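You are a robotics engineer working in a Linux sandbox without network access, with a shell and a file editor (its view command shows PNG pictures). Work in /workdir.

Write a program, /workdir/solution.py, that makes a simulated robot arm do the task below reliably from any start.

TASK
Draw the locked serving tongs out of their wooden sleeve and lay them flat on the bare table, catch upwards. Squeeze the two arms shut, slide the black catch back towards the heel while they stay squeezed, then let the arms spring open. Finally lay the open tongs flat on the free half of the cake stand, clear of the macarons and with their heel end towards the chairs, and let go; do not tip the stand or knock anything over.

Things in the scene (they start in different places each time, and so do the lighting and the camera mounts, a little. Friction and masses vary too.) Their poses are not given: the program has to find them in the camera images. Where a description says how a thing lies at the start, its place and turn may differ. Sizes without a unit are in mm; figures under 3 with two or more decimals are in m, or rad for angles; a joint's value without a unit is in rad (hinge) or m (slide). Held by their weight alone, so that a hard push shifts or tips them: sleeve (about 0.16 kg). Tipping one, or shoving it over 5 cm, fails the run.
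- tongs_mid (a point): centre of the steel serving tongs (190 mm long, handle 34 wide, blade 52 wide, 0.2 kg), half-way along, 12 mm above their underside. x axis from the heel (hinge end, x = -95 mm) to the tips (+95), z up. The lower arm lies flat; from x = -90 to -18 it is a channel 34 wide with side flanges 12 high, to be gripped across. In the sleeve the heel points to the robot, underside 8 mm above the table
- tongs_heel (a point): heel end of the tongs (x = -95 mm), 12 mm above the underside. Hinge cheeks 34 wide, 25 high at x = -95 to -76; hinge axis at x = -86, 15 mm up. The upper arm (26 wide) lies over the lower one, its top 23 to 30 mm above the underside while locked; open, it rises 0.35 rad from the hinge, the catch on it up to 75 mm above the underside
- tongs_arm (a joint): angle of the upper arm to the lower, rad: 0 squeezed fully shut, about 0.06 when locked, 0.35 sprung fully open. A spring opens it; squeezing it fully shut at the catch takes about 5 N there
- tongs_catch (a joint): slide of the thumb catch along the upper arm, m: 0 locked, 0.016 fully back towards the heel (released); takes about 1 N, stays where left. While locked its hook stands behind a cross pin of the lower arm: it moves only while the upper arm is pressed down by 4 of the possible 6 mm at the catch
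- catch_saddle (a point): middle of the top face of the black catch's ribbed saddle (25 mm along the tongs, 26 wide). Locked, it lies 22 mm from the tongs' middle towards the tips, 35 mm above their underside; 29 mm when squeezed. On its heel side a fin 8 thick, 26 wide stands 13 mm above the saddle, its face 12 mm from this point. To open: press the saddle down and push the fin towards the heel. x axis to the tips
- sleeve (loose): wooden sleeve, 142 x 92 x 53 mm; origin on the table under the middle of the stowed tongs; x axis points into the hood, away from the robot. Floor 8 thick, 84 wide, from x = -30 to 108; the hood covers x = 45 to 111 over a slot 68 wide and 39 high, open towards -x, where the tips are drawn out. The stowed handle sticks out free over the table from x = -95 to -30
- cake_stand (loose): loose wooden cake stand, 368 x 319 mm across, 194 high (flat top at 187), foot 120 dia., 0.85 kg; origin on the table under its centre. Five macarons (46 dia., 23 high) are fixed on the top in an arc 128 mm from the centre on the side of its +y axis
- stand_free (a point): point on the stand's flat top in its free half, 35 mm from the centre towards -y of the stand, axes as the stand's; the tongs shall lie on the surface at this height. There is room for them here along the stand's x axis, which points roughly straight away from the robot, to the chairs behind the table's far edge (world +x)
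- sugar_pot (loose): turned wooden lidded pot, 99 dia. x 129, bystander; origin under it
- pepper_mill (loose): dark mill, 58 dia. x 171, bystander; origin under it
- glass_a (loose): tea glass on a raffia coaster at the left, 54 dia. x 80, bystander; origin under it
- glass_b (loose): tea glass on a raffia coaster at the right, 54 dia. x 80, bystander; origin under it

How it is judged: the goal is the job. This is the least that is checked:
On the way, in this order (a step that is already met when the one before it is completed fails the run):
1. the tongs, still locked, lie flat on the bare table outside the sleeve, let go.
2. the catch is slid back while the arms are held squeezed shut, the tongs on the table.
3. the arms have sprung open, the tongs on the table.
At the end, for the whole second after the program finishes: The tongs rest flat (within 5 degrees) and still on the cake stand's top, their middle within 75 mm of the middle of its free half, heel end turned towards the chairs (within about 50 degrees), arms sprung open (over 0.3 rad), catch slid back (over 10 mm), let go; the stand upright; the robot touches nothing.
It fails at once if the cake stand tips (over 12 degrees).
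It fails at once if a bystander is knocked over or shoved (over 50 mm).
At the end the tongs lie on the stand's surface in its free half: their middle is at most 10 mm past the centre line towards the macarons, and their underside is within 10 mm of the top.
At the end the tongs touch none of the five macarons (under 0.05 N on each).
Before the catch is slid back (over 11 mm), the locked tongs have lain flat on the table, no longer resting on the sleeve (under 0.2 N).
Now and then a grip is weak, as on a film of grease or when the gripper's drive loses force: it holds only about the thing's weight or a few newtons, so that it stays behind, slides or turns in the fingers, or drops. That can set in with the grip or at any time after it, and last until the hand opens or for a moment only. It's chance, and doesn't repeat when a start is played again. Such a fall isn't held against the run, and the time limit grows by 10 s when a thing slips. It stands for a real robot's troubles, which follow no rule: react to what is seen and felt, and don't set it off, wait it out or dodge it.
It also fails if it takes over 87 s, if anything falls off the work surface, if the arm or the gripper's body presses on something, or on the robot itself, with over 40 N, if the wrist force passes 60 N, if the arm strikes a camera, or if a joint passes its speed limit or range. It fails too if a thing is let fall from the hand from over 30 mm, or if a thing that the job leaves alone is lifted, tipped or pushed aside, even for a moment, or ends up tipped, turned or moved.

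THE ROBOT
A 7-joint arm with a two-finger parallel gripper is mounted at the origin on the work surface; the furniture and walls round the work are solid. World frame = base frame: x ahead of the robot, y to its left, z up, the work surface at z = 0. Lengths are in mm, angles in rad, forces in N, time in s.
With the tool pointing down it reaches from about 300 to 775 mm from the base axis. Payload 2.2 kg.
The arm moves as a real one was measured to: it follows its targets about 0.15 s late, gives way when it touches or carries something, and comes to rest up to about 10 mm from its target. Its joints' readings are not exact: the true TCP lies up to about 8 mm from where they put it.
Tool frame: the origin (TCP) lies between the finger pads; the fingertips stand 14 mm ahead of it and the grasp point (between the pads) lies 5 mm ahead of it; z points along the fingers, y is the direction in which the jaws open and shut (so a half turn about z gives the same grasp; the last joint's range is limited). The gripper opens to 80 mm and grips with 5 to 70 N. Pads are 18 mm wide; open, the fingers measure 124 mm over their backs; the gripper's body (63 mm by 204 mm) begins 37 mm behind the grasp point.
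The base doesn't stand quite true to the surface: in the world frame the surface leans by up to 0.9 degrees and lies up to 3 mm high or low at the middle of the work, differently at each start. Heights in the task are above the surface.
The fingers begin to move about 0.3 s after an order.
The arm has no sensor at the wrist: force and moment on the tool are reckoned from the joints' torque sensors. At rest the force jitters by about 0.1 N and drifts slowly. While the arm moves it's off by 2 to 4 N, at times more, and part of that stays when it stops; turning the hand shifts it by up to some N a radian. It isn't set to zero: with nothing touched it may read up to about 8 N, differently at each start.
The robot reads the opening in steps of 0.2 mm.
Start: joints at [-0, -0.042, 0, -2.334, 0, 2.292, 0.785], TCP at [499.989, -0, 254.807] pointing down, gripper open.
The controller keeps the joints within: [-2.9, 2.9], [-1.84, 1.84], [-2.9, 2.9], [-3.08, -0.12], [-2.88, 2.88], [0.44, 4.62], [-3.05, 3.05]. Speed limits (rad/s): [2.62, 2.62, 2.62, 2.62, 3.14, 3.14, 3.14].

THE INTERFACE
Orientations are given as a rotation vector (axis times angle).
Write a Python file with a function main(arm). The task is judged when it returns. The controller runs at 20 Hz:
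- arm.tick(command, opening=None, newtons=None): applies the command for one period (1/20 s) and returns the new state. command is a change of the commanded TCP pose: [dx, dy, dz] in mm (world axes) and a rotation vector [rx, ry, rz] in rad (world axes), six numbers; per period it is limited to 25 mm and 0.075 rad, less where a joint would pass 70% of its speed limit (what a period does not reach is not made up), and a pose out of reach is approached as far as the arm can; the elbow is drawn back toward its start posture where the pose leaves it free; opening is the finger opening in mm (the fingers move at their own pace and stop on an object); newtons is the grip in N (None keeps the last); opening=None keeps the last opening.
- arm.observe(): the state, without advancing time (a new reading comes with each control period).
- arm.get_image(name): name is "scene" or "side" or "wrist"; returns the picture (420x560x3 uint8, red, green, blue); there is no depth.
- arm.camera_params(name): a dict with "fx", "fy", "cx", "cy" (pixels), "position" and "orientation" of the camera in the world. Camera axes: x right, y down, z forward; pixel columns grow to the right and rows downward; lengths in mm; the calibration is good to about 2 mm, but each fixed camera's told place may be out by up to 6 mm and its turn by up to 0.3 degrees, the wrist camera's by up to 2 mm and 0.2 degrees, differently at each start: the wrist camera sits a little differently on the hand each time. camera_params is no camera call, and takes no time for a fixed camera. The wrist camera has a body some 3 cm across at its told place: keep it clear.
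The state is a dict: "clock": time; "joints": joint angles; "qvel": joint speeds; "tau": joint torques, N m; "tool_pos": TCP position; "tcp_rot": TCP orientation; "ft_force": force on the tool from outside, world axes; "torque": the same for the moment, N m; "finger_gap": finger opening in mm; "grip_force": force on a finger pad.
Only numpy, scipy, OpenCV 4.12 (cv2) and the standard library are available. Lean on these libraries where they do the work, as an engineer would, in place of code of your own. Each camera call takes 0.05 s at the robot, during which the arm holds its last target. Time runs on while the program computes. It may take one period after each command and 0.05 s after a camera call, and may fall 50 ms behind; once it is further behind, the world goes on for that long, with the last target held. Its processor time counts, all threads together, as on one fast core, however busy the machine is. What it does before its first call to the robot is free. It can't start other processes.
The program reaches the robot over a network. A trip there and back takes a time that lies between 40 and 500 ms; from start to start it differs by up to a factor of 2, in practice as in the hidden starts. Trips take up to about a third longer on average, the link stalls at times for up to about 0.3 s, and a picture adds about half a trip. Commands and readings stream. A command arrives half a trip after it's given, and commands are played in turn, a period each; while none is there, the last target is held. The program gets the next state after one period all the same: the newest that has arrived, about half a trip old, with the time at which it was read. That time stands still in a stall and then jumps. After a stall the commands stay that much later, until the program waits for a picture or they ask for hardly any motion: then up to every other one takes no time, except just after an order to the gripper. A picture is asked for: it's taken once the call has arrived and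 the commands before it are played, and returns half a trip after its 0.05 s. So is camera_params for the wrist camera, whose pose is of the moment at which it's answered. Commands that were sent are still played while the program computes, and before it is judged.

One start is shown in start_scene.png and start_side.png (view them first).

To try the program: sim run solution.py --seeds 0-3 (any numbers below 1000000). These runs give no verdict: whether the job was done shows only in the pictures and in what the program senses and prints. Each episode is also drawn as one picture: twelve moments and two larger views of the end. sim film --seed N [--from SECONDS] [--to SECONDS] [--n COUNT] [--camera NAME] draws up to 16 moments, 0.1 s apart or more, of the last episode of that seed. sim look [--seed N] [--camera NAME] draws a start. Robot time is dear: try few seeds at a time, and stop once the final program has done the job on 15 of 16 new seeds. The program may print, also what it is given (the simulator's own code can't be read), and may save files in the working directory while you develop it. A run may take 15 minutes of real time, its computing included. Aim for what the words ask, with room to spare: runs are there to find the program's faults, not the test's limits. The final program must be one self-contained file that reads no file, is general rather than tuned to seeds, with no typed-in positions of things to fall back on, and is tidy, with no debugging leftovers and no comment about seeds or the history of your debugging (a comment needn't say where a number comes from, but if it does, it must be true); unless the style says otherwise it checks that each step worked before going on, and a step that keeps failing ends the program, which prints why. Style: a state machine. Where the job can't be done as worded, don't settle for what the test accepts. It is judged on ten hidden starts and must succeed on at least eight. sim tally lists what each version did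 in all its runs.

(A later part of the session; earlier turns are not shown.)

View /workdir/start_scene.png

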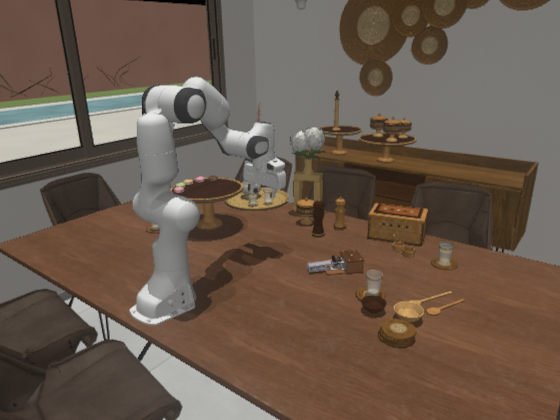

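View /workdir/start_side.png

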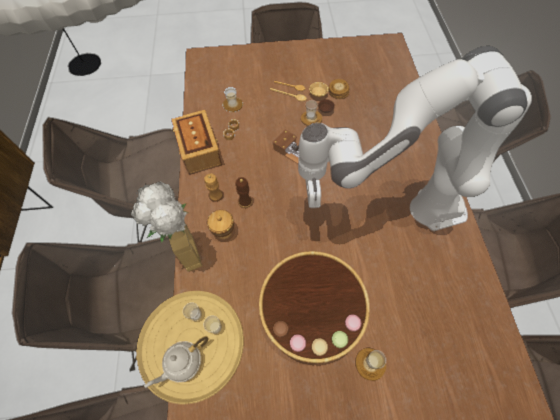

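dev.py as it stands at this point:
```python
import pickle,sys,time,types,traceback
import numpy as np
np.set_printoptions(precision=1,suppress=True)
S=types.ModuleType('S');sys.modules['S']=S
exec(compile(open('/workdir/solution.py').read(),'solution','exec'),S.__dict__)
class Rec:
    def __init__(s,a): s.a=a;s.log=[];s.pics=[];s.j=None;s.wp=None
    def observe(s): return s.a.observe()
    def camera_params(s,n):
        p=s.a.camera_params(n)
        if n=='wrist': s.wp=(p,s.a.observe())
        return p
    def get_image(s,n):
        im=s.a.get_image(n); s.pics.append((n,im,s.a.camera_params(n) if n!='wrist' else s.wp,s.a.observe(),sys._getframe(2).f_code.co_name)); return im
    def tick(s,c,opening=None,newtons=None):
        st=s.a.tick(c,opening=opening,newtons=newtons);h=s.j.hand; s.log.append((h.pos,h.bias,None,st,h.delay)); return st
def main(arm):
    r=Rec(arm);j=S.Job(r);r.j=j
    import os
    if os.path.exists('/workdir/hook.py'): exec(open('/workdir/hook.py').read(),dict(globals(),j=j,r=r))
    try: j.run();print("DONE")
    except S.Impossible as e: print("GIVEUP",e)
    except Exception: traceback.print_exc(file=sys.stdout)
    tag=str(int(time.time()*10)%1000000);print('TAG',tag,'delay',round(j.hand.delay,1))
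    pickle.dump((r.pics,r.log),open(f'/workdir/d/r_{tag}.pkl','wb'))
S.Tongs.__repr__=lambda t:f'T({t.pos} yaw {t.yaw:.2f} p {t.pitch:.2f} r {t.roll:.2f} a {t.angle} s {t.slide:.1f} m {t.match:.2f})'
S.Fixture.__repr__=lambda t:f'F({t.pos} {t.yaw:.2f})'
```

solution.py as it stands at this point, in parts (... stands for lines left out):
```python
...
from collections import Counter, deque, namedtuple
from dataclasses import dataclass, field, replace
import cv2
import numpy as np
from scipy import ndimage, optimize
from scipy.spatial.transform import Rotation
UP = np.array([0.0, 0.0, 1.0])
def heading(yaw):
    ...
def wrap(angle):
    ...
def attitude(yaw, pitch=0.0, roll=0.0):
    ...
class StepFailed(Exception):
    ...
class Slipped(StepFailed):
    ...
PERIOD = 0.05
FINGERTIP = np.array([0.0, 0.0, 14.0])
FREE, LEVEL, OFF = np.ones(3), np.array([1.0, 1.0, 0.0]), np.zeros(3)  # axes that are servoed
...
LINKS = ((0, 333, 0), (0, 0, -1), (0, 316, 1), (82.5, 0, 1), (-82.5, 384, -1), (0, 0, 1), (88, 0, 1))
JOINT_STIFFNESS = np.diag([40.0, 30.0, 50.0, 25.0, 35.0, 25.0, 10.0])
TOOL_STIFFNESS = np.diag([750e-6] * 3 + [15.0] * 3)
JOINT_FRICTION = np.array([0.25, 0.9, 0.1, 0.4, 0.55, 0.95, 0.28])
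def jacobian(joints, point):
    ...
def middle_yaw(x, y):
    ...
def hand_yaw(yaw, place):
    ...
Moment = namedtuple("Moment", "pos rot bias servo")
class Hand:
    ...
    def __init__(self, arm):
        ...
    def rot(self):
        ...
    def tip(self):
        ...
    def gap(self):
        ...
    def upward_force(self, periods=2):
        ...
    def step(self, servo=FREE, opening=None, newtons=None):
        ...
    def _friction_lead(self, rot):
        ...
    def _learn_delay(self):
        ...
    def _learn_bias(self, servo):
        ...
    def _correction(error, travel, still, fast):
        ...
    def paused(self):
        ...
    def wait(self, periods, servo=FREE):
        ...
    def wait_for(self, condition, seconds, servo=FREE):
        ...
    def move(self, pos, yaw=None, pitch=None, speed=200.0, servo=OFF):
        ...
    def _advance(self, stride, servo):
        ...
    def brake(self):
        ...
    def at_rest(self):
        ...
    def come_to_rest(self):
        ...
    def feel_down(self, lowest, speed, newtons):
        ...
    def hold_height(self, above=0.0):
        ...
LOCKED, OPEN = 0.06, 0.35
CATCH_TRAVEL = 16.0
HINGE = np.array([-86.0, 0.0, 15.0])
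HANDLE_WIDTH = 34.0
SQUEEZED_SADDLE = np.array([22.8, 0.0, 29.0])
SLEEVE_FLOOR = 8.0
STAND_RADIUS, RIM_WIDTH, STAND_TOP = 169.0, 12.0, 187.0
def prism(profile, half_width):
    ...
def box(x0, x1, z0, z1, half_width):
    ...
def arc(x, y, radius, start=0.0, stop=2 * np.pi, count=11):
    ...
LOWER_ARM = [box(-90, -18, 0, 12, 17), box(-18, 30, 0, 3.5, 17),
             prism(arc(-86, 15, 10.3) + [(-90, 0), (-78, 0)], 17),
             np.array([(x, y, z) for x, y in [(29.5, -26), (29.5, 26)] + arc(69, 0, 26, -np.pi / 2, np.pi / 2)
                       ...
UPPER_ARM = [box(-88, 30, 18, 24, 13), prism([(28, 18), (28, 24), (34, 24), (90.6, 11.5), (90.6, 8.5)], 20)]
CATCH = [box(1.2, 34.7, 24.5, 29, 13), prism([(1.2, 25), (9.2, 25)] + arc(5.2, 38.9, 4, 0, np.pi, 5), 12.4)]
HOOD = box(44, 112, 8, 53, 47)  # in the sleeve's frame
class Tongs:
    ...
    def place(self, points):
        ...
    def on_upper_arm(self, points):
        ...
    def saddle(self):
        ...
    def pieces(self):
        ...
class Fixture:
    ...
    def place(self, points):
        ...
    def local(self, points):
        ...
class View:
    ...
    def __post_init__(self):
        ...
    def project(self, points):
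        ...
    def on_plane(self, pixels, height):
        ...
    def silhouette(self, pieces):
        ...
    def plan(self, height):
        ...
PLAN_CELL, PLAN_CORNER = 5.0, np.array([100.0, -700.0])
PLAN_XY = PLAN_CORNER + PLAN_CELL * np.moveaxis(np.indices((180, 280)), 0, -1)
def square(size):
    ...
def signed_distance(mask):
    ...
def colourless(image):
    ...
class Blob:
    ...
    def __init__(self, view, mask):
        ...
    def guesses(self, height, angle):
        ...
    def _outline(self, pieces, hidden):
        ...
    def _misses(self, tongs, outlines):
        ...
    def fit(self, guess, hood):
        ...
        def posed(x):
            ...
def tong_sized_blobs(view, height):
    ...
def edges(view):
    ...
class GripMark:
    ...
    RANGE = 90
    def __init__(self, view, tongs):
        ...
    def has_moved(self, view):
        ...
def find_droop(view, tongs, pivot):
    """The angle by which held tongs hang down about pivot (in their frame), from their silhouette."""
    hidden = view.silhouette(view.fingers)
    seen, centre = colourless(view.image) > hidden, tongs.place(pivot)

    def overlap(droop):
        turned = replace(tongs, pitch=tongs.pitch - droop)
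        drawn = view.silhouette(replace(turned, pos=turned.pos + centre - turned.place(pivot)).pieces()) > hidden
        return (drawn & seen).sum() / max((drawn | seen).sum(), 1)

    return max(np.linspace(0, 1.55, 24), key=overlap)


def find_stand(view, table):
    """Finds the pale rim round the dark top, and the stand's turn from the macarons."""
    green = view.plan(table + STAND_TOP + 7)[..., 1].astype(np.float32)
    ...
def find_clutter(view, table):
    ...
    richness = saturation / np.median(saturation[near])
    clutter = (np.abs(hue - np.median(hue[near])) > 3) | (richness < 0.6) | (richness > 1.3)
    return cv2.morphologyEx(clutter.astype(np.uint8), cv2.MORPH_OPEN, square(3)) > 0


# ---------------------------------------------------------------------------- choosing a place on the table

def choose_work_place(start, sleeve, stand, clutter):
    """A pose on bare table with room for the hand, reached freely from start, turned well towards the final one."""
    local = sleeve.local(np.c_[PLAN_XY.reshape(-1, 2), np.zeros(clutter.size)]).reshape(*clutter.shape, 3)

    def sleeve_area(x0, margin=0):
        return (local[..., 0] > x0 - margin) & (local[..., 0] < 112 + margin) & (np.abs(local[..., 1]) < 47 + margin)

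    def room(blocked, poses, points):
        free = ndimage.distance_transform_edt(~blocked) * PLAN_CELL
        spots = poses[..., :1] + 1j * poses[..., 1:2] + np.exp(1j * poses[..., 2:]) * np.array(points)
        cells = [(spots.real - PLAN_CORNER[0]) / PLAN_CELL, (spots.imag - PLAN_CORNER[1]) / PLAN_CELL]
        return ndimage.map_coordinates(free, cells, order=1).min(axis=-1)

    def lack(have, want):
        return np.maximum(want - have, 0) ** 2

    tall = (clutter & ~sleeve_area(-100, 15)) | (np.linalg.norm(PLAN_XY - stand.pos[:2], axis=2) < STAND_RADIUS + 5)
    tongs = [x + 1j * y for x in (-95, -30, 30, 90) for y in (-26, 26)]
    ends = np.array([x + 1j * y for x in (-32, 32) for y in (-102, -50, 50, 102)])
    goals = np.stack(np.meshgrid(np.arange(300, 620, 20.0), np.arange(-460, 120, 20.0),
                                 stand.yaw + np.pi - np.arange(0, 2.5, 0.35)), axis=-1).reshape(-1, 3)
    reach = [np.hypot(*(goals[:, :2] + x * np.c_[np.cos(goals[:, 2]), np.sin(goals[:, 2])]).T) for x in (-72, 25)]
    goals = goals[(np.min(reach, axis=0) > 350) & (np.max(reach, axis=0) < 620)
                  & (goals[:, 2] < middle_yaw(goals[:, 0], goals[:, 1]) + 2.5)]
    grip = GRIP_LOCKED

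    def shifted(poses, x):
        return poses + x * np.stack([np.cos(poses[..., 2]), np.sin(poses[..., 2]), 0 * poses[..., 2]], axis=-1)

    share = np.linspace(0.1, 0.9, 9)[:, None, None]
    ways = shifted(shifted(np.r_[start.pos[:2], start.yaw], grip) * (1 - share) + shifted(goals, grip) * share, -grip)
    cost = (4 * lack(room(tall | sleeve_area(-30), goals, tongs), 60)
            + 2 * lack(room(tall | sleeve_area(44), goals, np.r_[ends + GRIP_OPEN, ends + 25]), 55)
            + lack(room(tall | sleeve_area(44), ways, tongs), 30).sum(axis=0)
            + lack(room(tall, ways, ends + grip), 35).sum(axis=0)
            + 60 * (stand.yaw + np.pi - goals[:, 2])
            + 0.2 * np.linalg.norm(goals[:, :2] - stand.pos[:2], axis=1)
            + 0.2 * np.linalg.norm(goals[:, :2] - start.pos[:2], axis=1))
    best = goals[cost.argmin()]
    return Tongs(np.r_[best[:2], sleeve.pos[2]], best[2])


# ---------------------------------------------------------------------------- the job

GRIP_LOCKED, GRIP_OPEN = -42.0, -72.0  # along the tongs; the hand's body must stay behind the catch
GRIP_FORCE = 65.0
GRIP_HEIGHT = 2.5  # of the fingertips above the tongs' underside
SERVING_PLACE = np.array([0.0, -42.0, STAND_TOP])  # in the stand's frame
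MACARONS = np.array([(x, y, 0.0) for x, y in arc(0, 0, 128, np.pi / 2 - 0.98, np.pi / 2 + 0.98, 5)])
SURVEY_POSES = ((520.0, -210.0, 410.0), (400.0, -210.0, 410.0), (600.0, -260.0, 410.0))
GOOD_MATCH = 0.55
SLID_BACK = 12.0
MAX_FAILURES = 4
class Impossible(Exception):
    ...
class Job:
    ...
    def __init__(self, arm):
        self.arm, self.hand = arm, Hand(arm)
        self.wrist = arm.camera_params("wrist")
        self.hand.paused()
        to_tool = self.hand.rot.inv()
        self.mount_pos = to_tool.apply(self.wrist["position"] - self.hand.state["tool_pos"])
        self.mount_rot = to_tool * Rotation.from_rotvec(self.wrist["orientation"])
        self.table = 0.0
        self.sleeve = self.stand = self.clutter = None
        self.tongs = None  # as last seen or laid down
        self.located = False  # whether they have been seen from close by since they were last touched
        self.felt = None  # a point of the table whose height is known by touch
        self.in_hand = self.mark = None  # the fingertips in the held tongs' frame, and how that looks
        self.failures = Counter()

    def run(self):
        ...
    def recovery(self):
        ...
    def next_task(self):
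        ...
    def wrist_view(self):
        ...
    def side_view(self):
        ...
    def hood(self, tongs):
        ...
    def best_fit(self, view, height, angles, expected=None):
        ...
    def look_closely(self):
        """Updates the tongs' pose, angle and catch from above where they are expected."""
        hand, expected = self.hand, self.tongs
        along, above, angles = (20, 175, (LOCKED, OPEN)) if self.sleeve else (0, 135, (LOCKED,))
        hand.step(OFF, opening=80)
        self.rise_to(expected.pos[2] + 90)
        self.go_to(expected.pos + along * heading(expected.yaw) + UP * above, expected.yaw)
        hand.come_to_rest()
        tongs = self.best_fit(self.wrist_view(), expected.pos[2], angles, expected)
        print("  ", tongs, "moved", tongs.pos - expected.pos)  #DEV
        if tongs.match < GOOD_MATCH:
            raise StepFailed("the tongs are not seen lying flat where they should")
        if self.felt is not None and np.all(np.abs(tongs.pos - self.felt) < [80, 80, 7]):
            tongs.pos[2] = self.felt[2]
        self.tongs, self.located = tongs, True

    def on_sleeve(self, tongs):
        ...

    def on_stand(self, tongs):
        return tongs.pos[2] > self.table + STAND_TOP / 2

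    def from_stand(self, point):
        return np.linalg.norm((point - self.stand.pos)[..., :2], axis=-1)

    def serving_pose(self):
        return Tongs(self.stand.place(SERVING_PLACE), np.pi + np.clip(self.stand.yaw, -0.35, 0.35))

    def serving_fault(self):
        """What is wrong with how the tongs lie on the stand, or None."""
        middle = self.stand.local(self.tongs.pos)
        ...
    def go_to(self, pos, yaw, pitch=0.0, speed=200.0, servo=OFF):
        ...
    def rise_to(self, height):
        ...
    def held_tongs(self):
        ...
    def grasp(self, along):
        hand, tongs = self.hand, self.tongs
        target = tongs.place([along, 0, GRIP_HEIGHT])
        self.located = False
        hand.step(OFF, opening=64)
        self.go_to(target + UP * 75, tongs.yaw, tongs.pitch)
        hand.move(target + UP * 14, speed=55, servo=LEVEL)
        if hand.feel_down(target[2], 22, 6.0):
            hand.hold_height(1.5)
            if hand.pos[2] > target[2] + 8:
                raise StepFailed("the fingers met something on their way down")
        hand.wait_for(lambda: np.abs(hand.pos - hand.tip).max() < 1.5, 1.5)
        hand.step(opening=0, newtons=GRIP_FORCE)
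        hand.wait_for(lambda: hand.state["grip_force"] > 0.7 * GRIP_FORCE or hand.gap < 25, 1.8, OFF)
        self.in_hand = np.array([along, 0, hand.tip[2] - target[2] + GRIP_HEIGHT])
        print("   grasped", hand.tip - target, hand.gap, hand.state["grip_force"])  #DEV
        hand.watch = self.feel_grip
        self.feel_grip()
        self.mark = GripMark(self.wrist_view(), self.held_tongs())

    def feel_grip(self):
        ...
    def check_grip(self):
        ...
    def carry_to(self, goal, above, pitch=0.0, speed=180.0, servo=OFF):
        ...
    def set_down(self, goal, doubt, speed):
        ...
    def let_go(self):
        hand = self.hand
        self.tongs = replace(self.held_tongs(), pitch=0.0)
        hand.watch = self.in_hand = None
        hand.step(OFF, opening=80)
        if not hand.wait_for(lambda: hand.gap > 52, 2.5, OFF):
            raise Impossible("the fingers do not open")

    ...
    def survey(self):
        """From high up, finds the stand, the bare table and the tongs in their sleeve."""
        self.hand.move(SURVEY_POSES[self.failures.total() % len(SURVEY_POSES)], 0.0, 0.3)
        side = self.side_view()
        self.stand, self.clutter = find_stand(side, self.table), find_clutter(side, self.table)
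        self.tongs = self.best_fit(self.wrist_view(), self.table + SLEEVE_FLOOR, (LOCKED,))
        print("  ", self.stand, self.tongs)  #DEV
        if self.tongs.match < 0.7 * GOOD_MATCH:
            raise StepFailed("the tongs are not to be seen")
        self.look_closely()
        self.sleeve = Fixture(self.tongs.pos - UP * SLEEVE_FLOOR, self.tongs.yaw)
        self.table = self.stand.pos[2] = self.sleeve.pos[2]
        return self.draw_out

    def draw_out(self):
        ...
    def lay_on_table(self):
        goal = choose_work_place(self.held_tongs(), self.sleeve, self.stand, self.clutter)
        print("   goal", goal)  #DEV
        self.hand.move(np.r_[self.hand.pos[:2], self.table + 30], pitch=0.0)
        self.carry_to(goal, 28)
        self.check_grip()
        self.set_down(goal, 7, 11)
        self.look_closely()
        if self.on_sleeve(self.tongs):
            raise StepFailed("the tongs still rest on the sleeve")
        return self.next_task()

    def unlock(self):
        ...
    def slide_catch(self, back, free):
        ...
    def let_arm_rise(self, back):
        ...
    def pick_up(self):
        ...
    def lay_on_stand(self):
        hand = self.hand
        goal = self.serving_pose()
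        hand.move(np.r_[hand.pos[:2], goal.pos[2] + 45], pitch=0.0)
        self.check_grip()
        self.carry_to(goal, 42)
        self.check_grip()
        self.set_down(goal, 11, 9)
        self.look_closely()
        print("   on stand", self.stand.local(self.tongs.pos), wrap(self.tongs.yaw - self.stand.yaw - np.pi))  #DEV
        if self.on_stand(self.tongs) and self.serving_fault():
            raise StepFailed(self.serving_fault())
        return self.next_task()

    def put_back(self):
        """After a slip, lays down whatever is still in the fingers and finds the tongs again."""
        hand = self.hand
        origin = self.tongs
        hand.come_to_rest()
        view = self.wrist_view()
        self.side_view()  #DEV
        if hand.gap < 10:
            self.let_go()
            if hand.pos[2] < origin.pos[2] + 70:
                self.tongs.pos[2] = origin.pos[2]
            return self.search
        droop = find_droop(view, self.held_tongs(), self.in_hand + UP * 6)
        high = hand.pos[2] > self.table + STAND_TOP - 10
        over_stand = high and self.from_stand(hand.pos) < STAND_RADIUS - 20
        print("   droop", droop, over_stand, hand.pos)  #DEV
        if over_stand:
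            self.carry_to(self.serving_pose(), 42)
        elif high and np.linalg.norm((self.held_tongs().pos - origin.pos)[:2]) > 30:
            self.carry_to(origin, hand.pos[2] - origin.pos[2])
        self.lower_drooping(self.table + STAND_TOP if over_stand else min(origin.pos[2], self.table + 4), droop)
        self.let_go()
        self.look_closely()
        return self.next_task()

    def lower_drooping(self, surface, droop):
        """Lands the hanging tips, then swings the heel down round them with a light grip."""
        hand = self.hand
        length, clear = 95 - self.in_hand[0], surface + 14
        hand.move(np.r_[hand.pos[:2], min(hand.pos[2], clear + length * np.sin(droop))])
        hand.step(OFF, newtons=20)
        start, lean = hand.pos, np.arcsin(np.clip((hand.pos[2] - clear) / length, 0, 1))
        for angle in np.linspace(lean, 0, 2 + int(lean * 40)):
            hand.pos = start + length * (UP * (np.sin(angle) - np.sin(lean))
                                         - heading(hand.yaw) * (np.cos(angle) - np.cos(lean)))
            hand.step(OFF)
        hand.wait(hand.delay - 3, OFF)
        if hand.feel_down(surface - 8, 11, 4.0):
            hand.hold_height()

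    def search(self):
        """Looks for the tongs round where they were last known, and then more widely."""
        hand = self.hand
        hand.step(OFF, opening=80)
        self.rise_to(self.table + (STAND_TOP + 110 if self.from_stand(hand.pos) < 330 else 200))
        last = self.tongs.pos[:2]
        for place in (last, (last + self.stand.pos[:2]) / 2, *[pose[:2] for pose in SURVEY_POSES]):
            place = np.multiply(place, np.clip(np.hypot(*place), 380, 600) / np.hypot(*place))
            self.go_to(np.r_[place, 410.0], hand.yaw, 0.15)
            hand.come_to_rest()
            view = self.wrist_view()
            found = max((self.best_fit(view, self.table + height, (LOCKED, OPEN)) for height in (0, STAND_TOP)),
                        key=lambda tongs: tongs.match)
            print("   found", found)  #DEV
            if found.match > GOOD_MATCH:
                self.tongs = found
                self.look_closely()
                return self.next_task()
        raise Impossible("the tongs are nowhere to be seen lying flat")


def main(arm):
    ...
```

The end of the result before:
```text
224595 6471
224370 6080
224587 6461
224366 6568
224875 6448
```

```bash
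cd /workdir; cp inject.py hook.py; echo '{"6471":["lay_on_stand",18,"weak"],"6080":["lay_on_stand",22,"drop"],"6461":["lay_on_stand",42,"moment"],"6568":["lay_on_table",35,"weak"],"6448":["draw_out",108,"drop"]}' > faults.json; sim run dev.py --seeds 2-6 | grep -v -e closer -e slid -e "mark 0.9"
```

```text
seed 2: stopped at 48.08 s: the arm or the gripper's body pressed on something with over 40 N (gripper body/arm wrist3 on tongs_c6) (48.08 s, 0.05 s of it while the program computed)
  peaks (forces smoothed over 0.04 s; joint_speed as a share of its limit): {'wrist_N': 36.59, 'joint_speed': 0.37}
  printed:
    FAULT 6471 ['lay_on_stand', 18, 'weak']
      0.2 s  survey
       F([615. 230.   0.] -0.29) T([ 638.8 -296.1    8.8] yaw 0.06 p 0.00 r 0.00 a 0.06 s 0.7 m 0.96)
       T([ 636.3 -290.8    5.3] yaw 0.07 p 0.00 r 0.00 a 0.06 s 1.1 m 0.96) moved [-2.4  5.3 -3.4]
      5.6 s  draw_out
       grasped [ 1.1 -0.3  0.2] 33.74 63.629191222105064
     13.1 s  lay_on_table
       goal T([ 440.  -160.    -2.7] yaw 2.85 p 0.00 r 0.00 a 0.06 s 0.0 m 0.00)
       set down [0.5 0.  0.1]
       T([ 441.5 -164.9   -2.2] yaw 2.92 p 0.00 r 0.00 a 0.06 s 0.5 m 0.98) moved [ 1.1 -4.9  0.4]
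     24.2 s  unlock
       pressed [-3.3  0.  -5.8] 0.7103327683345313
       T([ 454.9 -168.4   -2.1] yaw 2.92 p 0.00 r 0.00 a 0.35 s 16.0 m 0.94) moved [ 7.3 -5.2  0.9]
     35.5 s  pick_up
       grasped [ 0.8 -0.5 -0. ] 33.74 54.62219348992221
     41.9 s  lay_on_stand
      INJECT weak [ 525.1 -184.3  214.4]
       mark 0.18 [67 75]
             lay_on_stand failed: the tongs have shifted in the fingers
     43.7 s  put_back
       droop 1.55 False [ 525.1 -184.3  229.3]
seed 3: ran (66.13 s, 0.26 s of it while the program computed)
  peaks (forces smoothed over 0.04 s; joint_speed as a share of its limit): {'wrist_N': 19.84, 'joint_speed': 0.41}
  printed:
    FAULT 6080 ['lay_on_stand', 22, 'drop']
      0.1 s  survey
       F([565. 275.   0.] 0.14) T([ 604.8 -356.1    6.5] yaw 0.28 p 0.00 r 0.00 a 0.06 s 0.8 m 0.96)
       T([ 600.7 -350.5    5.9] yaw 0.29 p 0.00 r 0.00 a 0.06 s 0.7 m 0.93) moved [-4.1  5.6 -0.5]
      5.2 s  draw_out
       grasped [ 0.8 -0.4  0. ] 33.74 57.70380937563233
     12.3 s  lay_on_table
       goal T([ 360.  -120.    -2.1] yaw 2.94 p 0.00 r 0.00 a 0.06 s 0.0 m 0.00)
       set down [ 0.2  0.2 -1.7]
       T([ 360.8 -125.3   -4.6] yaw 2.99 p 0.00 r 0.00 a 0.06 s -0.3 m 0.96) moved [ 0.6 -5.4 -0.9]
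     22.7 s  unlock
       pressed [-3.7 -0.1 -6.3] 0.264747366896529
       T([ 373.4 -129.9   -6. ] yaw 2.99 p 0.00 r 0.00 a 0.35 s 15.7 m 0.87) moved [ 6.6 -7.   0.9]
     33.3 s  pick_up
       grasped [ 3.4 -0.8  2.9] 33.499 64.9884957485483
     39.3 s  lay_on_stand
      INJECT drop [ 444.6 -140.8  229.8]
             lay_on_stand failed: the grip has no force
     41.0 s  put_back
     43.2 s  search
       found T([ 381.5 -157.    -2.9] yaw 2.83 p 0.00 r 0.00 a 0.35 s 15.6 m 0.95)
       T([ 381.9 -148.3   -4.5] yaw 2.85 p 0.00 r 0.00 a 0.35 s 15.2 m 0.90) moved [ 0.4  8.7 -1.6]
     47.4 s  pick_up
       grasped [ 2.8 -1.   2.2] 33.499 65.00241588422796
     53.7 s  lay_on_stand
       set down [0.4 0.2 2.2]
       T([571.3 232.6 187.8] yaw -3.00 p 0.00 r 0.00 a 0.35 s 14.2 m 0.88) moved [-0.2 -1.1  0.6]
       on stand [  0.1 -42.9 189.8] -0.007531001946775362
    DONE
    TAG 227106 delay 11.2
seed 4: stopped at 87.00 s: out of time (87.0 s, 0.69 s of it while the program computed)
  peaks (forces smoothed over 0.04 s; joint_speed as a share of its limit): {'wrist_N': 29.23, 'joint_speed': 0.57}
  printed:
    FAULT 6461 ['lay_on_stand', 42, 'moment']
      0.2 s  survey
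       F([630. 155.   0.] -0.30) T([ 597.1 -318.9    9.7] yaw 6.06 p 0.00 r 0.00 a 0.06 s 0.6 m 0.97)
       T([ 592.9 -312.    11. ] yaw 6.07 p 0.00 r 0.00 a 0.06 s 0.4 m 0.91) moved [-4.2  6.9  1.3]
      5.6 s  draw_out
       grasped [ 0.8 -0.5 -0.3] 33.74 64.24040507382927
     13.0 s  lay_on_table
       goal T([ 420. -220.    3.] yaw 2.49 p 0.00 r 0.00 a 0.06 s 0.0 m 0.00)
       set down [-0.2  0.4  2.2]
       T([ 422.  -225.1    4.8] yaw 2.54 p 0.00 r 0.00 a 0.06 s 0.2 m 0.94) moved [ 2.3 -5.5 -0.4]
     23.9 s  unlock
       pressed [-3.4  0.1 -3.9] 2.5600148874117963
       T([ 434.8 -230.5    2.9] yaw 2.54 p 0.00 r 0.00 a 0.35 s 16.9 m 0.91) moved [ 7.2 -5.2 -0.3]
     34.9 s  pick_up
       grasped [ 0.6 -0.8 -0. ] 33.499 64.85322303124121
     41.6 s  lay_on_stand
      INJECT moment [ 559.5 -147.2  234.9]
             lay_on_stand failed: the grip has no force
     44.6 s  put_back
       droop 1.55 False [617.3 -37.5 234.7]
       T([0. 0. 0.] yaw 0.00 p 0.00 r 0.00 a 0.06 s 0.0 m 0.00) moved [-569.4  324.4   -5.3]
             put_back failed: the tongs are not seen lying flat where they should
     58.5 s  search
       found T([0. 0. 0.] yaw 0.00 p 0.00 r 0.00 a 0.06 s 0.0 m 0.00)
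       found T([ 700.2 -428.2    2.4] yaw 2.22 p 0.00 r 0.00 a 0.35 s 16.0 m 0.59)
       T([ 621.3 -347.5   -3. ] yaw 5.36 p 0.00 r 0.00 a 0.06 s 10.4 m 0.04) moved [-78.9  80.7  -5.4]
             search failed: the tongs are not seen lying flat where they should
     66.9 s  search
       found T([0. 0. 0.] yaw 0.00 p 0.00 r 0.00 a 0.06 s 0.0 m 0.00)
       found T([0. 0. 0.] yaw 0.00 p 0.00 r 0.00 a 0.06 s 0.0 m 0.00)
       found T([ 699.6 -426.1    0.7] yaw 2.35 p 0.00 r 0.00 a 0.35 s 16.0 m 0.57)
       T([ 623.2 -354.9    4.4] yaw 2.28 p 0.00 r 0.00 a 0.35 s 1.0 m 0.02) moved [-76.4  71.2   3.7]
             search failed: the tongs are not seen lying flat where they should
     77.8 s  search
       found T([0. 0. 0.] yaw 0.00 p 0.00 r 0.00 a 0.06 s 0.0 m 0.00)
       found T([ 686.3 -432.2   17.1] yaw 5.44 p 0.00 r 0.00 a 0.06 s 0.0 m 0.52)
       found T([ 702.  -426.3    0.9] yaw 2.35 p 0.00 r 0.00 a 0.35 s 17.3 m 0.53)
       found T([0. 0. 0.] yaw 0.00 p 0.00 r 0.00 a 0.06 s 0.0 m 0.00)
seed 5: ran (49.13 s, 0.12 s of it while the program computed)
  peaks (forces smoothed over 0.04 s; joint_speed as a share of its limit): {'wrist_N': 16.88, 'joint_speed': 0.48}
  printed:
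    FAULT 6568 ['lay_on_table', 35, 'weak']
      0.1 s  survey
       F([595. 165.   0.] -0.51) T([ 504.2 -161.3    4.3] yaw 6.12 p 0.00 r 0.00 a 0.06 s 0.9 m 0.96)
       T([ 505.6 -151.8    4.7] yaw 6.13 p 0.00 r 0.00 a 0.06 s 0.8 m 0.91) moved [1.4 9.5 0.4]
      4.4 s  draw_out
       grasped [ 1.   0.2 -0.2] 33.74 63.9291784151267
     11.2 s  lay_on_table
       goal T([ 300.  -280.    -3.3] yaw 1.94 p 0.00 r 0.00 a 0.06 s 0.0 m 0.00)
      INJECT weak [ 352.5 -226.5   26.9]
             lay_on_table failed: the grip has no force
     13.3 s  put_back
       droop 0.26956521739130435 False [ 341.3 -254.    27. ]
       T([ 359.3 -222.1   -4. ] yaw 1.20 p 0.00 r 0.00 a 0.06 s 0.3 m 0.98) moved [ 2.8 -6.3 -2.3]
     20.9 s  unlock
       pressed [ 0.1 -1.1 -5.2] 1.2879422964356095
       T([ 363.3 -232.1   -4.3] yaw 1.19 p 0.00 r 0.00 a 0.35 s 16.5 m 0.96) moved [ 5.9 -7.   0.3]
     31.2 s  pick_up
       grasped [ 0.5 -0.4  0.4] 33.499 64.58779339307398
     37.2 s  lay_on_stand
       set down [0.4 0.8 6.7]
       T([575.4 125.9 188.6] yaw 2.82 p 0.00 r 0.00 a 0.35 s 15.3 m 0.94) moved [ 0.4 -3.2 -1.8]
       on stand [  1.8 -43.7 191.9] 0.18435056893880652
    DONE
    TAG 226987 delay 9.2
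seed 6: ran (62.89 s, 0.12 s of it while the program computed)
  peaks (forces smoothed over 0.04 s; joint_speed as a share of its limit): {'wrist_N': 16.58, 'joint_speed': 0.4}
  printed:
    FAULT 6448 ['draw_out', 108, 'drop']
      0.1 s  survey
       F([530. 320.   0.] 0.05) T([ 653.4 -176.2   10.6] yaw 6.04 p 0.00 r 0.00 a 0.06 s 0.1 m 0.96)
       T([ 654.8 -171.4   11.6] yaw 6.05 p 0.00 r 0.00 a 0.06 s 0.4 m 0.93) moved [1.5 4.9 1. ]
      4.9 s  draw_out
       grasped [ 1.3  0.1 -0.1] 33.74 61.093269435120554
      INJECT drop [ 552.2 -147.4   19.3]
             draw_out failed: the grip has no force
     11.4 s  put_back
       droop 0.13478260869565217 False [ 540.9 -144.8   19.1]
       T([ 588.4 -160.9    9.8] yaw -0.19 p 0.00 r 0.00 a 0.06 s 3.5 m 0.89) moved [  2.8  -6.2 -12.4]
     17.5 s  draw_out
       grasped [ 0.8  0.3 -0. ] 33.499 64.11828989952483
     23.4 s  lay_on_table
       goal T([ 480.  -100.     3.6] yaw 2.84 p 0.00 r 0.00 a 0.06 s 0.0 m 0.00)
       set down [1.8 0.6 5.5]
       T([ 486.  -102.3    5.6] yaw 2.86 p 0.00 r 0.00 a 0.06 s 0.7 m 0.97) moved [ 4.1 -2.9 -3.5]
     33.3 s  unlock
       pressed [-3.   0.1 -7.2] -0.787633479364743
       T([ 500.1 -104.4    4.6] yaw 2.86 p 0.00 r 0.00 a 0.35 s 16.8 m 0.93) moved [ 8.6 -3.8 -0.3]
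     44.4 s  pick_up
       grasped [ 0.9 -0.5 -0. ] 33.499 64.86214649266913
     50.6 s  lay_on_stand
       set down [-0.5  0.5  2.3]
       T([532.7 279.2 193.9] yaw -3.11 p 0.00 r 0.00 a 0.35 s 16.1 m 0.92) moved [1.  0.7 0.9]
       on stand [  0.6 -40.8 190.2] -0.016162774224252274
    DONE
    TAG 227594 delay 9.5
seed 2 drawn, picture: /workdir/pics/film_16_2.png
seed 3 drawn, picture: /workdir/pics/film_16_3.png
seed 4 drawn, picture: /workdir/pics/film_16_4.png
seed 5 drawn, picture: /workdir/pics/film_16_5.png
seed 6 drawn, picture: /workdir/pics/film_16_6.png
5 run
```

```bash
cd /workdir; sim film --seed 2 --from 43 --to 48.1 --n 12 --camera scene; sim film --seed 4 --from 44 --to 58 --n 16 --camera scene;  sim film --seed 4 --from 44 --to 58 --n 8 --camera side
```

```text
picture: /workdir/pics/part_0_2.png
picture: /workdir/pics/part_1_4.png
picture: /workdir/pics/part_2_4.png
```

View /workdir/pics/part_0_2.png

View /workdir/pics/part_1_4.png

View /workdir/pics/part_2_4.png

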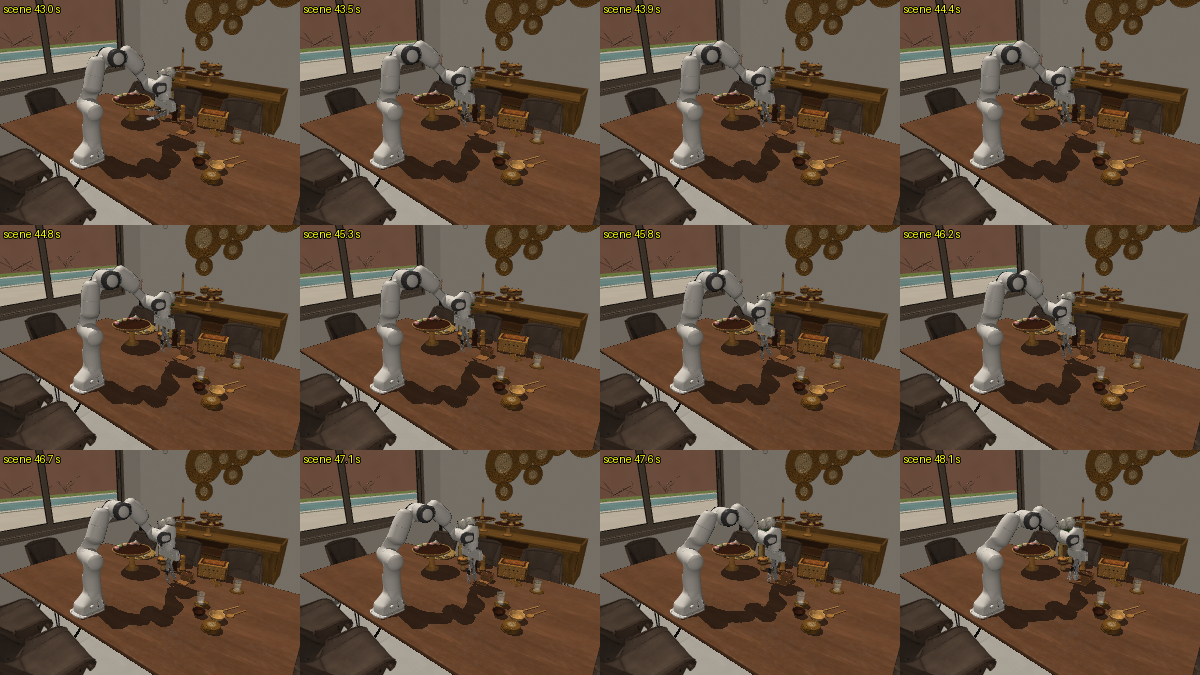

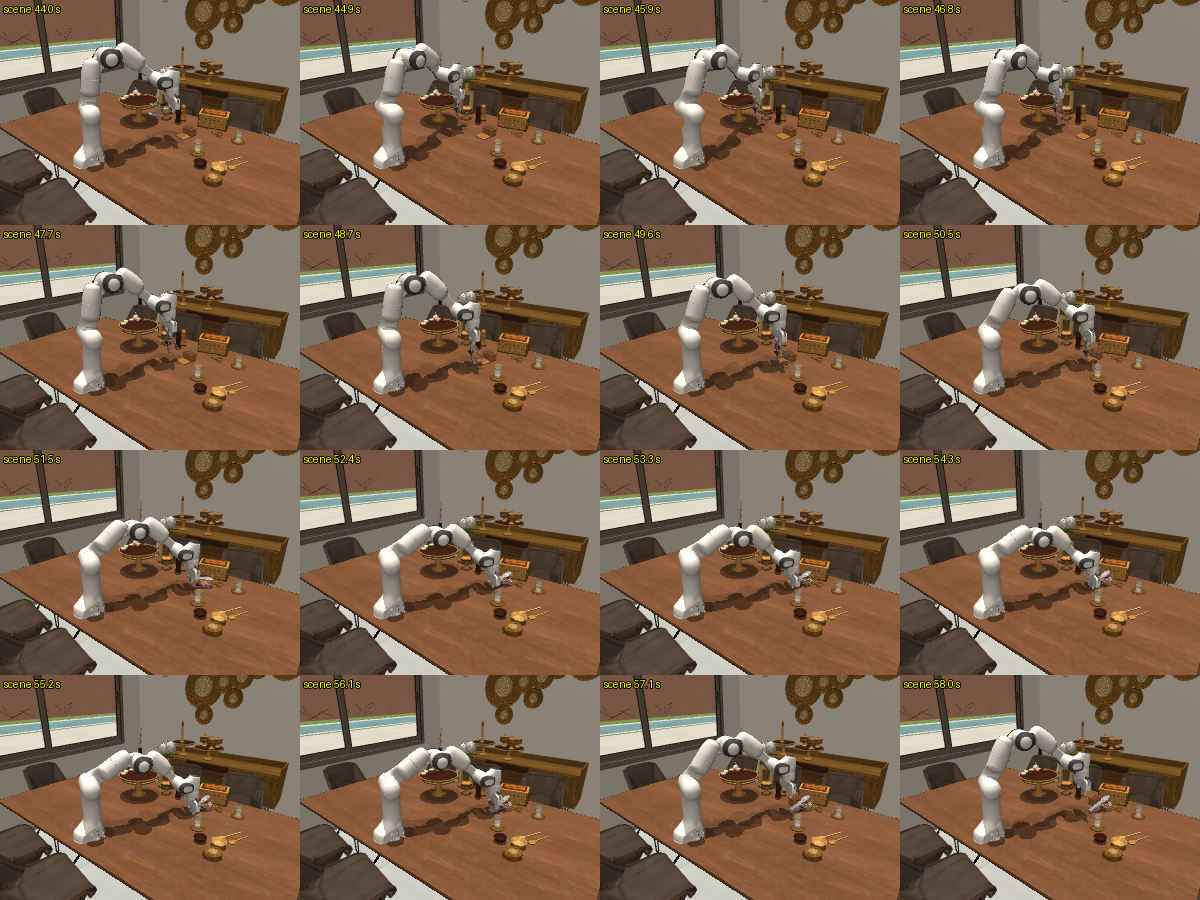

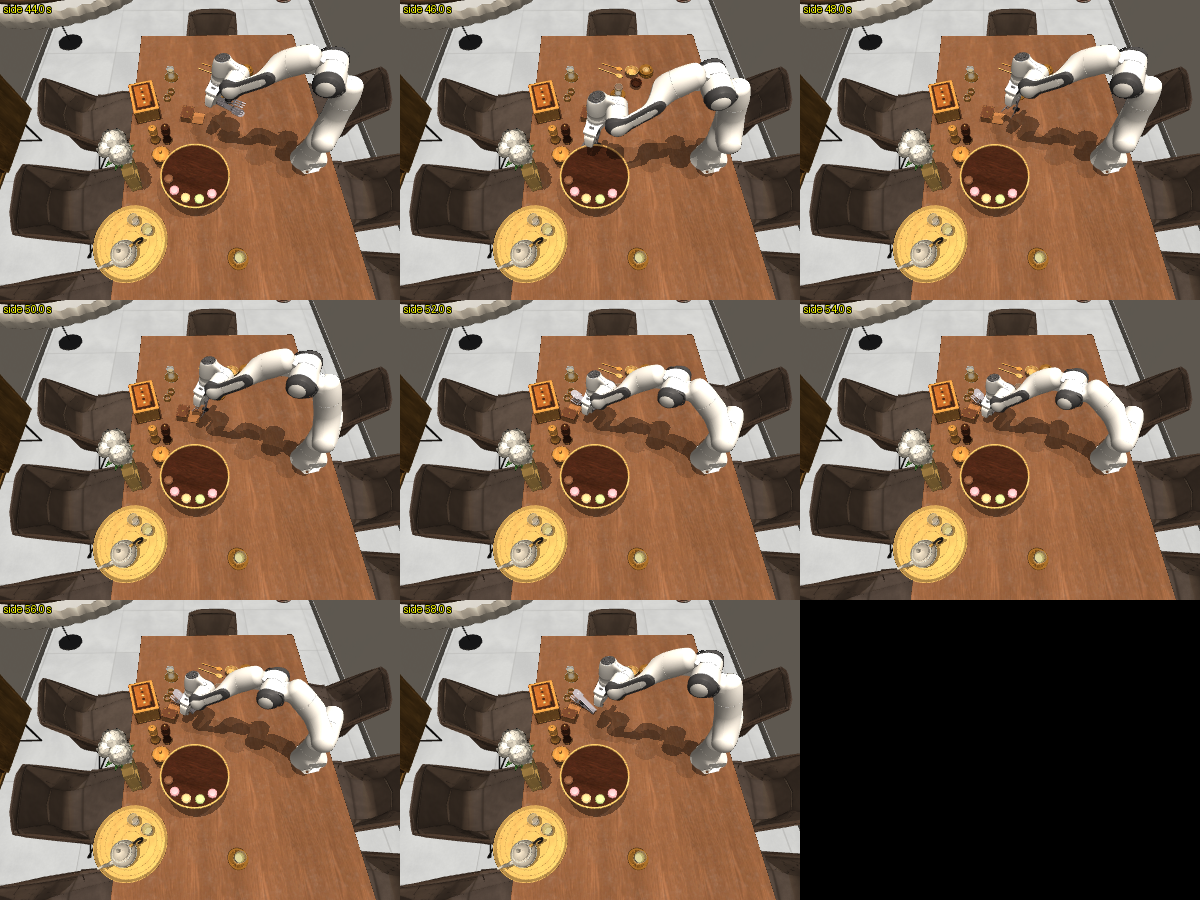

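```bash
cd /workdir; python3 - <<'E'
s=open('solution.py').read()
def rep(a,b):
    global s
    assert s.count(a)==1,(s.count(a),a)
    s=s.replace(a,b)
rep("np.linspace(0, 1.55, 24)","np.linspace(0, 2.0, 29)")
i=s.index('def choose_work_place');j=s.index('# ---------------------------------------------------------------------------- the job')
s=s[:i]+'''GRIP_LOCKED, GRIP_OPEN = -42.0, -72.0  # along the tongs; the hand's body must stay behind the catch
# Outlines seen from above, as complex numbers x + iy.
TONGS_OUTLINE = np.array([x + 1j * y for x in (-95, -50, 0, 50, 95) for y in (-26, 26)])
HAND_OUTLINE = np.array([x + 1j * y for x in (-32, 32) for y in (-102, -50, 50, 102)] + [80 - 20j])


def choose_work_place(start, grip, stations, sleeve, stand, clutter):
    """A pose for the tongs on bare table, with room for the hand at the stations along them.

    It is to be reached freely from start, held at grip, and turned well towards the final pose.
    """
    local = sleeve.local(np.c_[PLAN_XY.reshape(-1, 2), np.zeros(clutter.size)]).reshape(*clutter.shape, 3)

    def sleeve_area(x0, margin=0):
        return (local[..., 0] > x0 - margin) & (local[..., 0] < 112 + margin) & (np.abs(local[..., 1]) < 47 + margin)

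    def crowding(blocked, places, yaws, outline, wanted):
        room = ndimage.distance_transform_edt(~blocked) * PLAN_CELL
        cells = (places[..., None] + np.exp(1j * yaws[..., None]) * outline - complex(*PLAN_CORNER)) / PLAN_CELL
        room = ndimage.map_coordinates(room, [cells.real, cells.imag], order=1).min(axis=-1)
        return np.maximum(wanted - room, 0) ** 2

    x, y, yaws = np.meshgrid(np.arange(260, 620, 20.0), np.arange(-460, 140, 20.0), np.arange(0.7, 3.3, 0.3))
    places, yaws = (x + 1j * y).ravel(), yaws.ravel()
    reach = np.abs(places + np.outer(stations, np.exp(1j * yaws)))
    possible = (reach.min(axis=0) > 350) & (reach.max(axis=0) < 620) & (yaws < middle_yaw(x, y).ravel() + 2.5)
    places, yaws = places[possible], yaws[possible]

    here = complex(*start.place([grip, 0, 0])[:2])
    share = np.linspace(0.1, 0.9, 9)[:, None]
    way = here + share * (places + grip * np.exp(1j * yaws) - here)
    way_yaws = hand_yaw(start.yaw, start.pos) * (1 - share) + yaws * share
    tall = (clutter & ~sleeve_area(-100, 15)) | (np.linalg.norm(PLAN_XY - stand.pos[:2], axis=2) < STAND_RADIUS + 5)
    cost = (4 * crowding(tall | sleeve_area(-30), places, yaws, TONGS_OUTLINE, 60)
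            + 2 * crowding(tall | sleeve_area(44), places, yaws, np.add.outer(stations, HAND_OUTLINE).ravel(), 55)
            + crowding(tall | sleeve_area(44), way, way_yaws, TONGS_OUTLINE - grip, 30).sum(axis=0)
            + crowding(tall, way, way_yaws, HAND_OUTLINE, 35).sum(axis=0)
            + 60 * (np.pi - yaws) + 0.2 * np.abs(places - complex(*stand.pos[:2])) + 0.2 * np.abs(places - here))
    best = cost.argmin()
    return Tongs(np.array([places[best].real, places[best].imag, sleeve.pos[2]]), yaws[best])


'''+s[j:]
rep('''GRIP_LOCKED, GRIP_OPEN = -42.0, -72.0  # along the tongs; the hand's body must stay behind the catch
GRIP_FORCE''','GRIP_FORCE')
rep("goal = choose_work_place(self.held_tongs(), self.sleeve, self.stand, self.clutter)","goal = self.work_place([GRIP_OPEN, SQUEEZED_SADDLE[0]])")
rep('''    def serving_pose(self):''','''    def work_place(self, stations):
        return choose_work_place(self.held_tongs(), self.in_hand[0], stations, self.sleeve, self.stand, self.clutter)

    def room_by_stand(self, pos, yaw, outline):
        """How far an outline at that pose stays from the stand's rim."""
        return np.abs(complex(*(pos - self.stand.pos)[:2]) + np.exp(1j * yaw) * outline).min() - STAND_RADIUS

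    def serving_pose(self):''')
i=s.index('    def put_back(self):');j=s.index('    def search(self):')
s=s[:i]+'''    def put_back(self):
        """After a slip, lays down whatever is still in the fingers and finds the tongs again."""
        hand = self.hand
        hand.come_to_rest()
        high = hand.pos[2] > self.table + 70
        if hand.gap < 10:
            self.let_go()
            self.tongs.pos[2] = self.table
            return self.search if high else self.inspect
        droop = find_droop(self.wrist_view(), self.held_tongs(), self.in_hand + UP * 6)
        self.side_view()  #DEV
        print("   droop", droop, hand.pos)  #DEV
        surface = self.table
        if high and self.from_stand(hand.pos) < STAND_RADIUS - 20 and droop < 0.6:
            surface += STAND_TOP
            self.carry_to(self.serving_pose(), hand.pos[2] - surface - self.in_hand[2])
        elif high:
            swing = (95 - self.in_hand[0]) * (1 - np.cos(droop))
            lane = self.work_place([GRIP_OPEN, self.in_hand[0] + swing])
            print("   lane", lane)  #DEV
            self.rise_to(self.table + STAND_TOP + 50)
            self.go_to(np.r_[lane.place([self.in_hand[0] + swing, 0, 0])[:2], hand.pos[2]], lane.yaw, speed=130)
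        self.lower_drooping(surface, droop)
        self.let_go()
        return self.inspect

    def lower_drooping(self, surface, droop):
        """Lands the hanging tips, then swings the heel back and down round them with a light grip."""
        hand = self.hand
        length = 95 - self.in_hand[0]
        hanging = length * np.sin(min(droop, np.pi / 2))
        if hand.pos[2] - surface > hanging + 20:
            hand.move(np.r_[hand.pos[:2], min(hand.pos[2], surface + hanging + 25)])
            hand.come_to_rest()
            hand.feel_down(surface + max(hanging - 30, 15), 20, 3.0)
            print("   tips down", hand.tip[2] - surface, hand.pos[2] - surface, hanging)  #DEV
        hand.step(OFF, newtons=20)
        start = hand.pos
        lean = droop if droop > 1.1 else np.arcsin(np.clip((start[2] - surface) / length, 0, 0.9))
        for angle in np.linspace(lean, 0, 2 + int(lean * 40)):
            hand.pos = start - heading(hand.yaw) * length * (np.cos(angle) - np.cos(lean))
            if angle < np.pi / 2:
                hand.pos[2] = min(start[2], surface + max(length * np.sin(angle) - 4, 14))
            hand.step(OFF)
        hand.wait(hand.delay - 2, OFF)
        if hand.feel_down(surface - 8, 11, 4.0):
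            hand.hold_height()

    def inspect(self):
        self.look_closely()
        return self.next_task()

'''+s[j:]
rep('''                self.look_closely()
                return self.next_task()
        raise''','''                return self.inspect
        raise''')
rep('''        self.located = False
        hand.step(OFF, opening=64)''','''        print("   room", self.room_by_stand(target, tongs.yaw, HAND_OUTLINE))  #DEV
        if not self.on_stand(tongs) and self.room_by_stand(target, tongs.yaw, HAND_OUTLINE) < -10:
            raise Impossible("the tongs lie under the stand's top, where the hand cannot get at them")
        self.located = False
        hand.step(OFF, opening=64)''')
rep('''        hand.step(OFF, opening=80)
        self.rise_to(expected.pos[2] + 90)
''','''        if self.from_stand(expected.pos) < STAND_RADIUS + 90:
            above = max(above, self.table + STAND_TOP + 50 - expected.pos[2])
        hand.step(OFF, opening=80)
        self.rise_to(expected.pos[2] + 90)
''')
rep('''        goal = self.serving_pose()
''','''        goal = self.serving_pose()
        lack = 25 - self.room_by_stand(self.tongs.pos, self.tongs.yaw, TONGS_OUTLINE)
        if lack > 0 and not self.on_stand(self.tongs):
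            hand.move(hand.pos + lack * (self.tongs.pos - self.stand.pos) * LEVEL / self.from_stand(self.tongs.pos))
''')
open('solution.py','w').write(s)
E
echo '{"6471":["lay_on_stand",18,"weak"],"6461":["lay_on_stand",42,"moment"],"6080":["lay_on_stand",58,"weak"]}' > faults.json; sim run dev.py --seeds 2-4 | grep -v -e closer -e slid -e "mark 0.9"
```

```text
seed 2: stopped at 87.00 s: out of time (87.0 s, 0.05 s of it while the program computed)
  peaks (forces smoothed over 0.04 s; joint_speed as a share of its limit): {'wrist_N': 19.71, 'joint_speed': 0.38}
  printed:
    FAULT 6471 ['lay_on_stand', 18, 'weak']
      0.2 s  survey
       F([615. 230.   0.] -0.29) T([ 638.8 -296.1    8.8] yaw 0.06 p 0.00 r 0.00 a 0.06 s 0.7 m 0.96)
       T([ 636.6 -290.9    5.5] yaw 0.07 p 0.00 r 0.00 a 0.06 s 1.3 m 0.95) moved [-2.2  5.3 -3.2]
      5.5 s  draw_out
       room 250.82713984633023
       grasped [ 1.1 -0.3  0.1] 33.74 63.62093660965783
     13.1 s  lay_on_table
       goal T([ 380.  -140.    -2.5] yaw 2.80 p 0.00 r 0.00 a 0.06 s 0.0 m 0.00)
       set down [ 0.7 -0.1 -0.1]
       T([ 381.6 -145.2   -2.1] yaw 2.87 p 0.00 r 0.00 a 0.06 s 0.4 m 0.98) moved [ 0.9 -5.1  0.5]
     24.5 s  unlock
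       pressed [-3.5 -0.2 -5.7] 0.7906569030065036
       T([ 394.6 -150.    -2.4] yaw 2.87 p 0.00 r 0.00 a 0.35 s 15.9 m 0.92) moved [ 7.1 -6.1  0.9]
     35.7 s  pick_up
       room 154.36906908202747
       grasped [ 0.9 -0.5 -0.3] 33.499 64.94769247277873
             pick_up failed: the grip has no force
     41.0 s  put_back
       droop 0.0 [ 464.  -169.4    0.9]
     44.3 s  inspect
       T([ 395.6 -150.    -2.4] yaw 2.86 p 0.00 r 0.00 a 0.35 s 16.2 m 0.94) moved [-1.2  0.8 -0.2]
     47.0 s  pick_up
       room 154.6371419897893
       grasped [ 1.  -0.1 -0.2] 33.499 64.97706853580894
     53.3 s  lay_on_stand
      INJECT weak [ 464.8 -169.8  214.5]
             lay_on_stand failed: the grip has no force
     54.7 s  put_back
       droop 2.0 [ 464.8 -169.8  229.8]
       lane T([ 440.  -220.    -2.5] yaw 2.20 p 0.00 r 0.00 a 0.06 s 0.0 m 0.00)
       tips down 166.42902590785027 160.0 167.0
     67.2 s  inspect
       T([ 442.2 -218.9   -2.3] yaw 2.19 p 0.00 r 0.00 a 0.35 s 16.2 m 0.94) moved [3.  0.  0.4]
     69.9 s  pick_up
       room 258.1875273189081
       grasped [ 0.8 -0.6  0.2] 33.499 64.83474564913195
     76.1 s  lay_on_stand
       set down [0.7 0.6 6.3]
seed 3: ran (52.58 s, 0.14 s of it while the program computed)
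  peaks (forces smoothed over 0.04 s; joint_speed as a share of its limit): {'wrist_N': 20.07, 'joint_speed': 0.41}
  printed:
    FAULT 6080 ['lay_on_stand', 58, 'weak']
      0.1 s  survey
       F([565. 275.   0.] 0.14) T([ 604.8 -356.1    6.5] yaw 0.28 p 0.00 r 0.00 a 0.06 s 0.8 m 0.96)
       T([ 600.7 -350.5    5.9] yaw 0.29 p 0.00 r 0.00 a 0.06 s 0.7 m 0.93) moved [-4.1  5.6 -0.5]
      5.2 s  draw_out
       room 361.8351462778237
       grasped [ 0.8 -0.4  0. ] 33.74 57.70380937563233
     12.3 s  lay_on_table
       goal T([ 340.  -160.    -2.1] yaw 2.80 p 0.00 r 0.00 a 0.06 s 0.0 m 0.00)
       set down [ 1.  -0.3 -2.7]
       T([ 340.3 -165.1   -4.9] yaw 2.85 p 0.00 r 0.00 a 0.06 s -0.4 m 0.97) moved [-0.6 -4.9 -0.1]
     22.7 s  unlock
       pressed [-3.7 -0.2 -6.2] 0.3435839859749663
       T([ 352.  -171.2   -5.5] yaw 2.85 p 0.00 r 0.00 a 0.35 s 15.2 m 0.90) moved [ 5.6 -7.5  1.9]
     33.2 s  pick_up
       room 218.772027473957
       grasped [ 0.7 -0.2  0.5] 33.499 65.01391426230668
     39.3 s  lay_on_stand
      INJECT weak [578.9 119.  230. ]
             lay_on_stand failed: the grip has no force
     43.0 s  put_back
       droop 0.21428571428571427 [616.7 193.4 230. ]
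     48.4 s  inspect
       T([576.7 232.4 187.7] yaw -3.01 p 0.00 r 0.00 a 0.35 s 14.2 m 0.88) moved [-0.8 -0.6  1.3]
    DONE
    TAG 229854 delay 9.7
seed 4: stopped at 55.13 s: the force at the wrist passed 60 N (55.13 s, 0.06 s of it while the program computed)
  peaks (forces smoothed over 0.04 s; joint_speed as a share of its limit): {'wrist_N': 60.61, 'joint_speed': 0.37}
  printed:
    FAULT 6461 ['lay_on_stand', 42, 'moment']
      0.2 s  survey
       F([630. 155.   0.] -0.30) T([ 597.1 -318.9    9.7] yaw 6.06 p 0.00 r 0.00 a 0.06 s 0.6 m 0.97)
       T([ 592.9 -312.    11. ] yaw 6.07 p 0.00 r 0.00 a 0.06 s 0.4 m 0.91) moved [-4.2  6.9  1.3]
      5.6 s  draw_out
       room 193.6173271013165
       grasped [ 0.8 -0.5 -0.3] 33.74 64.24040507382927
     13.0 s  lay_on_table
       goal T([ 360. -180.    3.] yaw 2.50 p 0.00 r 0.00 a 0.06 s 0.0 m 0.00)
       set down [-0.1  0.3  2.2]
       T([ 360.4 -184.6    5. ] yaw 2.55 p 0.00 r 0.00 a 0.06 s 0.3 m 0.93) moved [ 0.5 -4.9 -0.3]
     23.7 s  unlock
       pressed [-2.5 -0.1 -3.7] 2.7607265883748155
       T([ 373.1 -189.8    3.2] yaw 2.55 p 0.00 r 0.00 a 0.35 s 16.9 m 0.92) moved [ 7.2 -4.9 -0.3]
     34.6 s  pick_up
       room 158.90732025887968
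       grasped [ 0.1 -1.3  0. ] 33.499 64.9295183326467
     41.0 s  lay_on_stand
      INJECT moment [ 519.1 -119.8  234.9]
             lay_on_stand failed: the grip has no force
     44.2 s  put_back
       droop 2.0 [595.3 -22.6 234.7]
       lane T([ 280. -400.    3.] yaw 0.70 p 0.00 r 0.00 a 0.06 s 0.0 m 0.00)
       tips down 169.11111304855365 158.0 167.0
seed 2 drawn, picture: /workdir/pics/film_19_2.png
seed 3 drawn, picture: /workdir/pics/film_19_3.png
seed 4 drawn, picture: /workdir/pics/film_19_4.png
3 run
```

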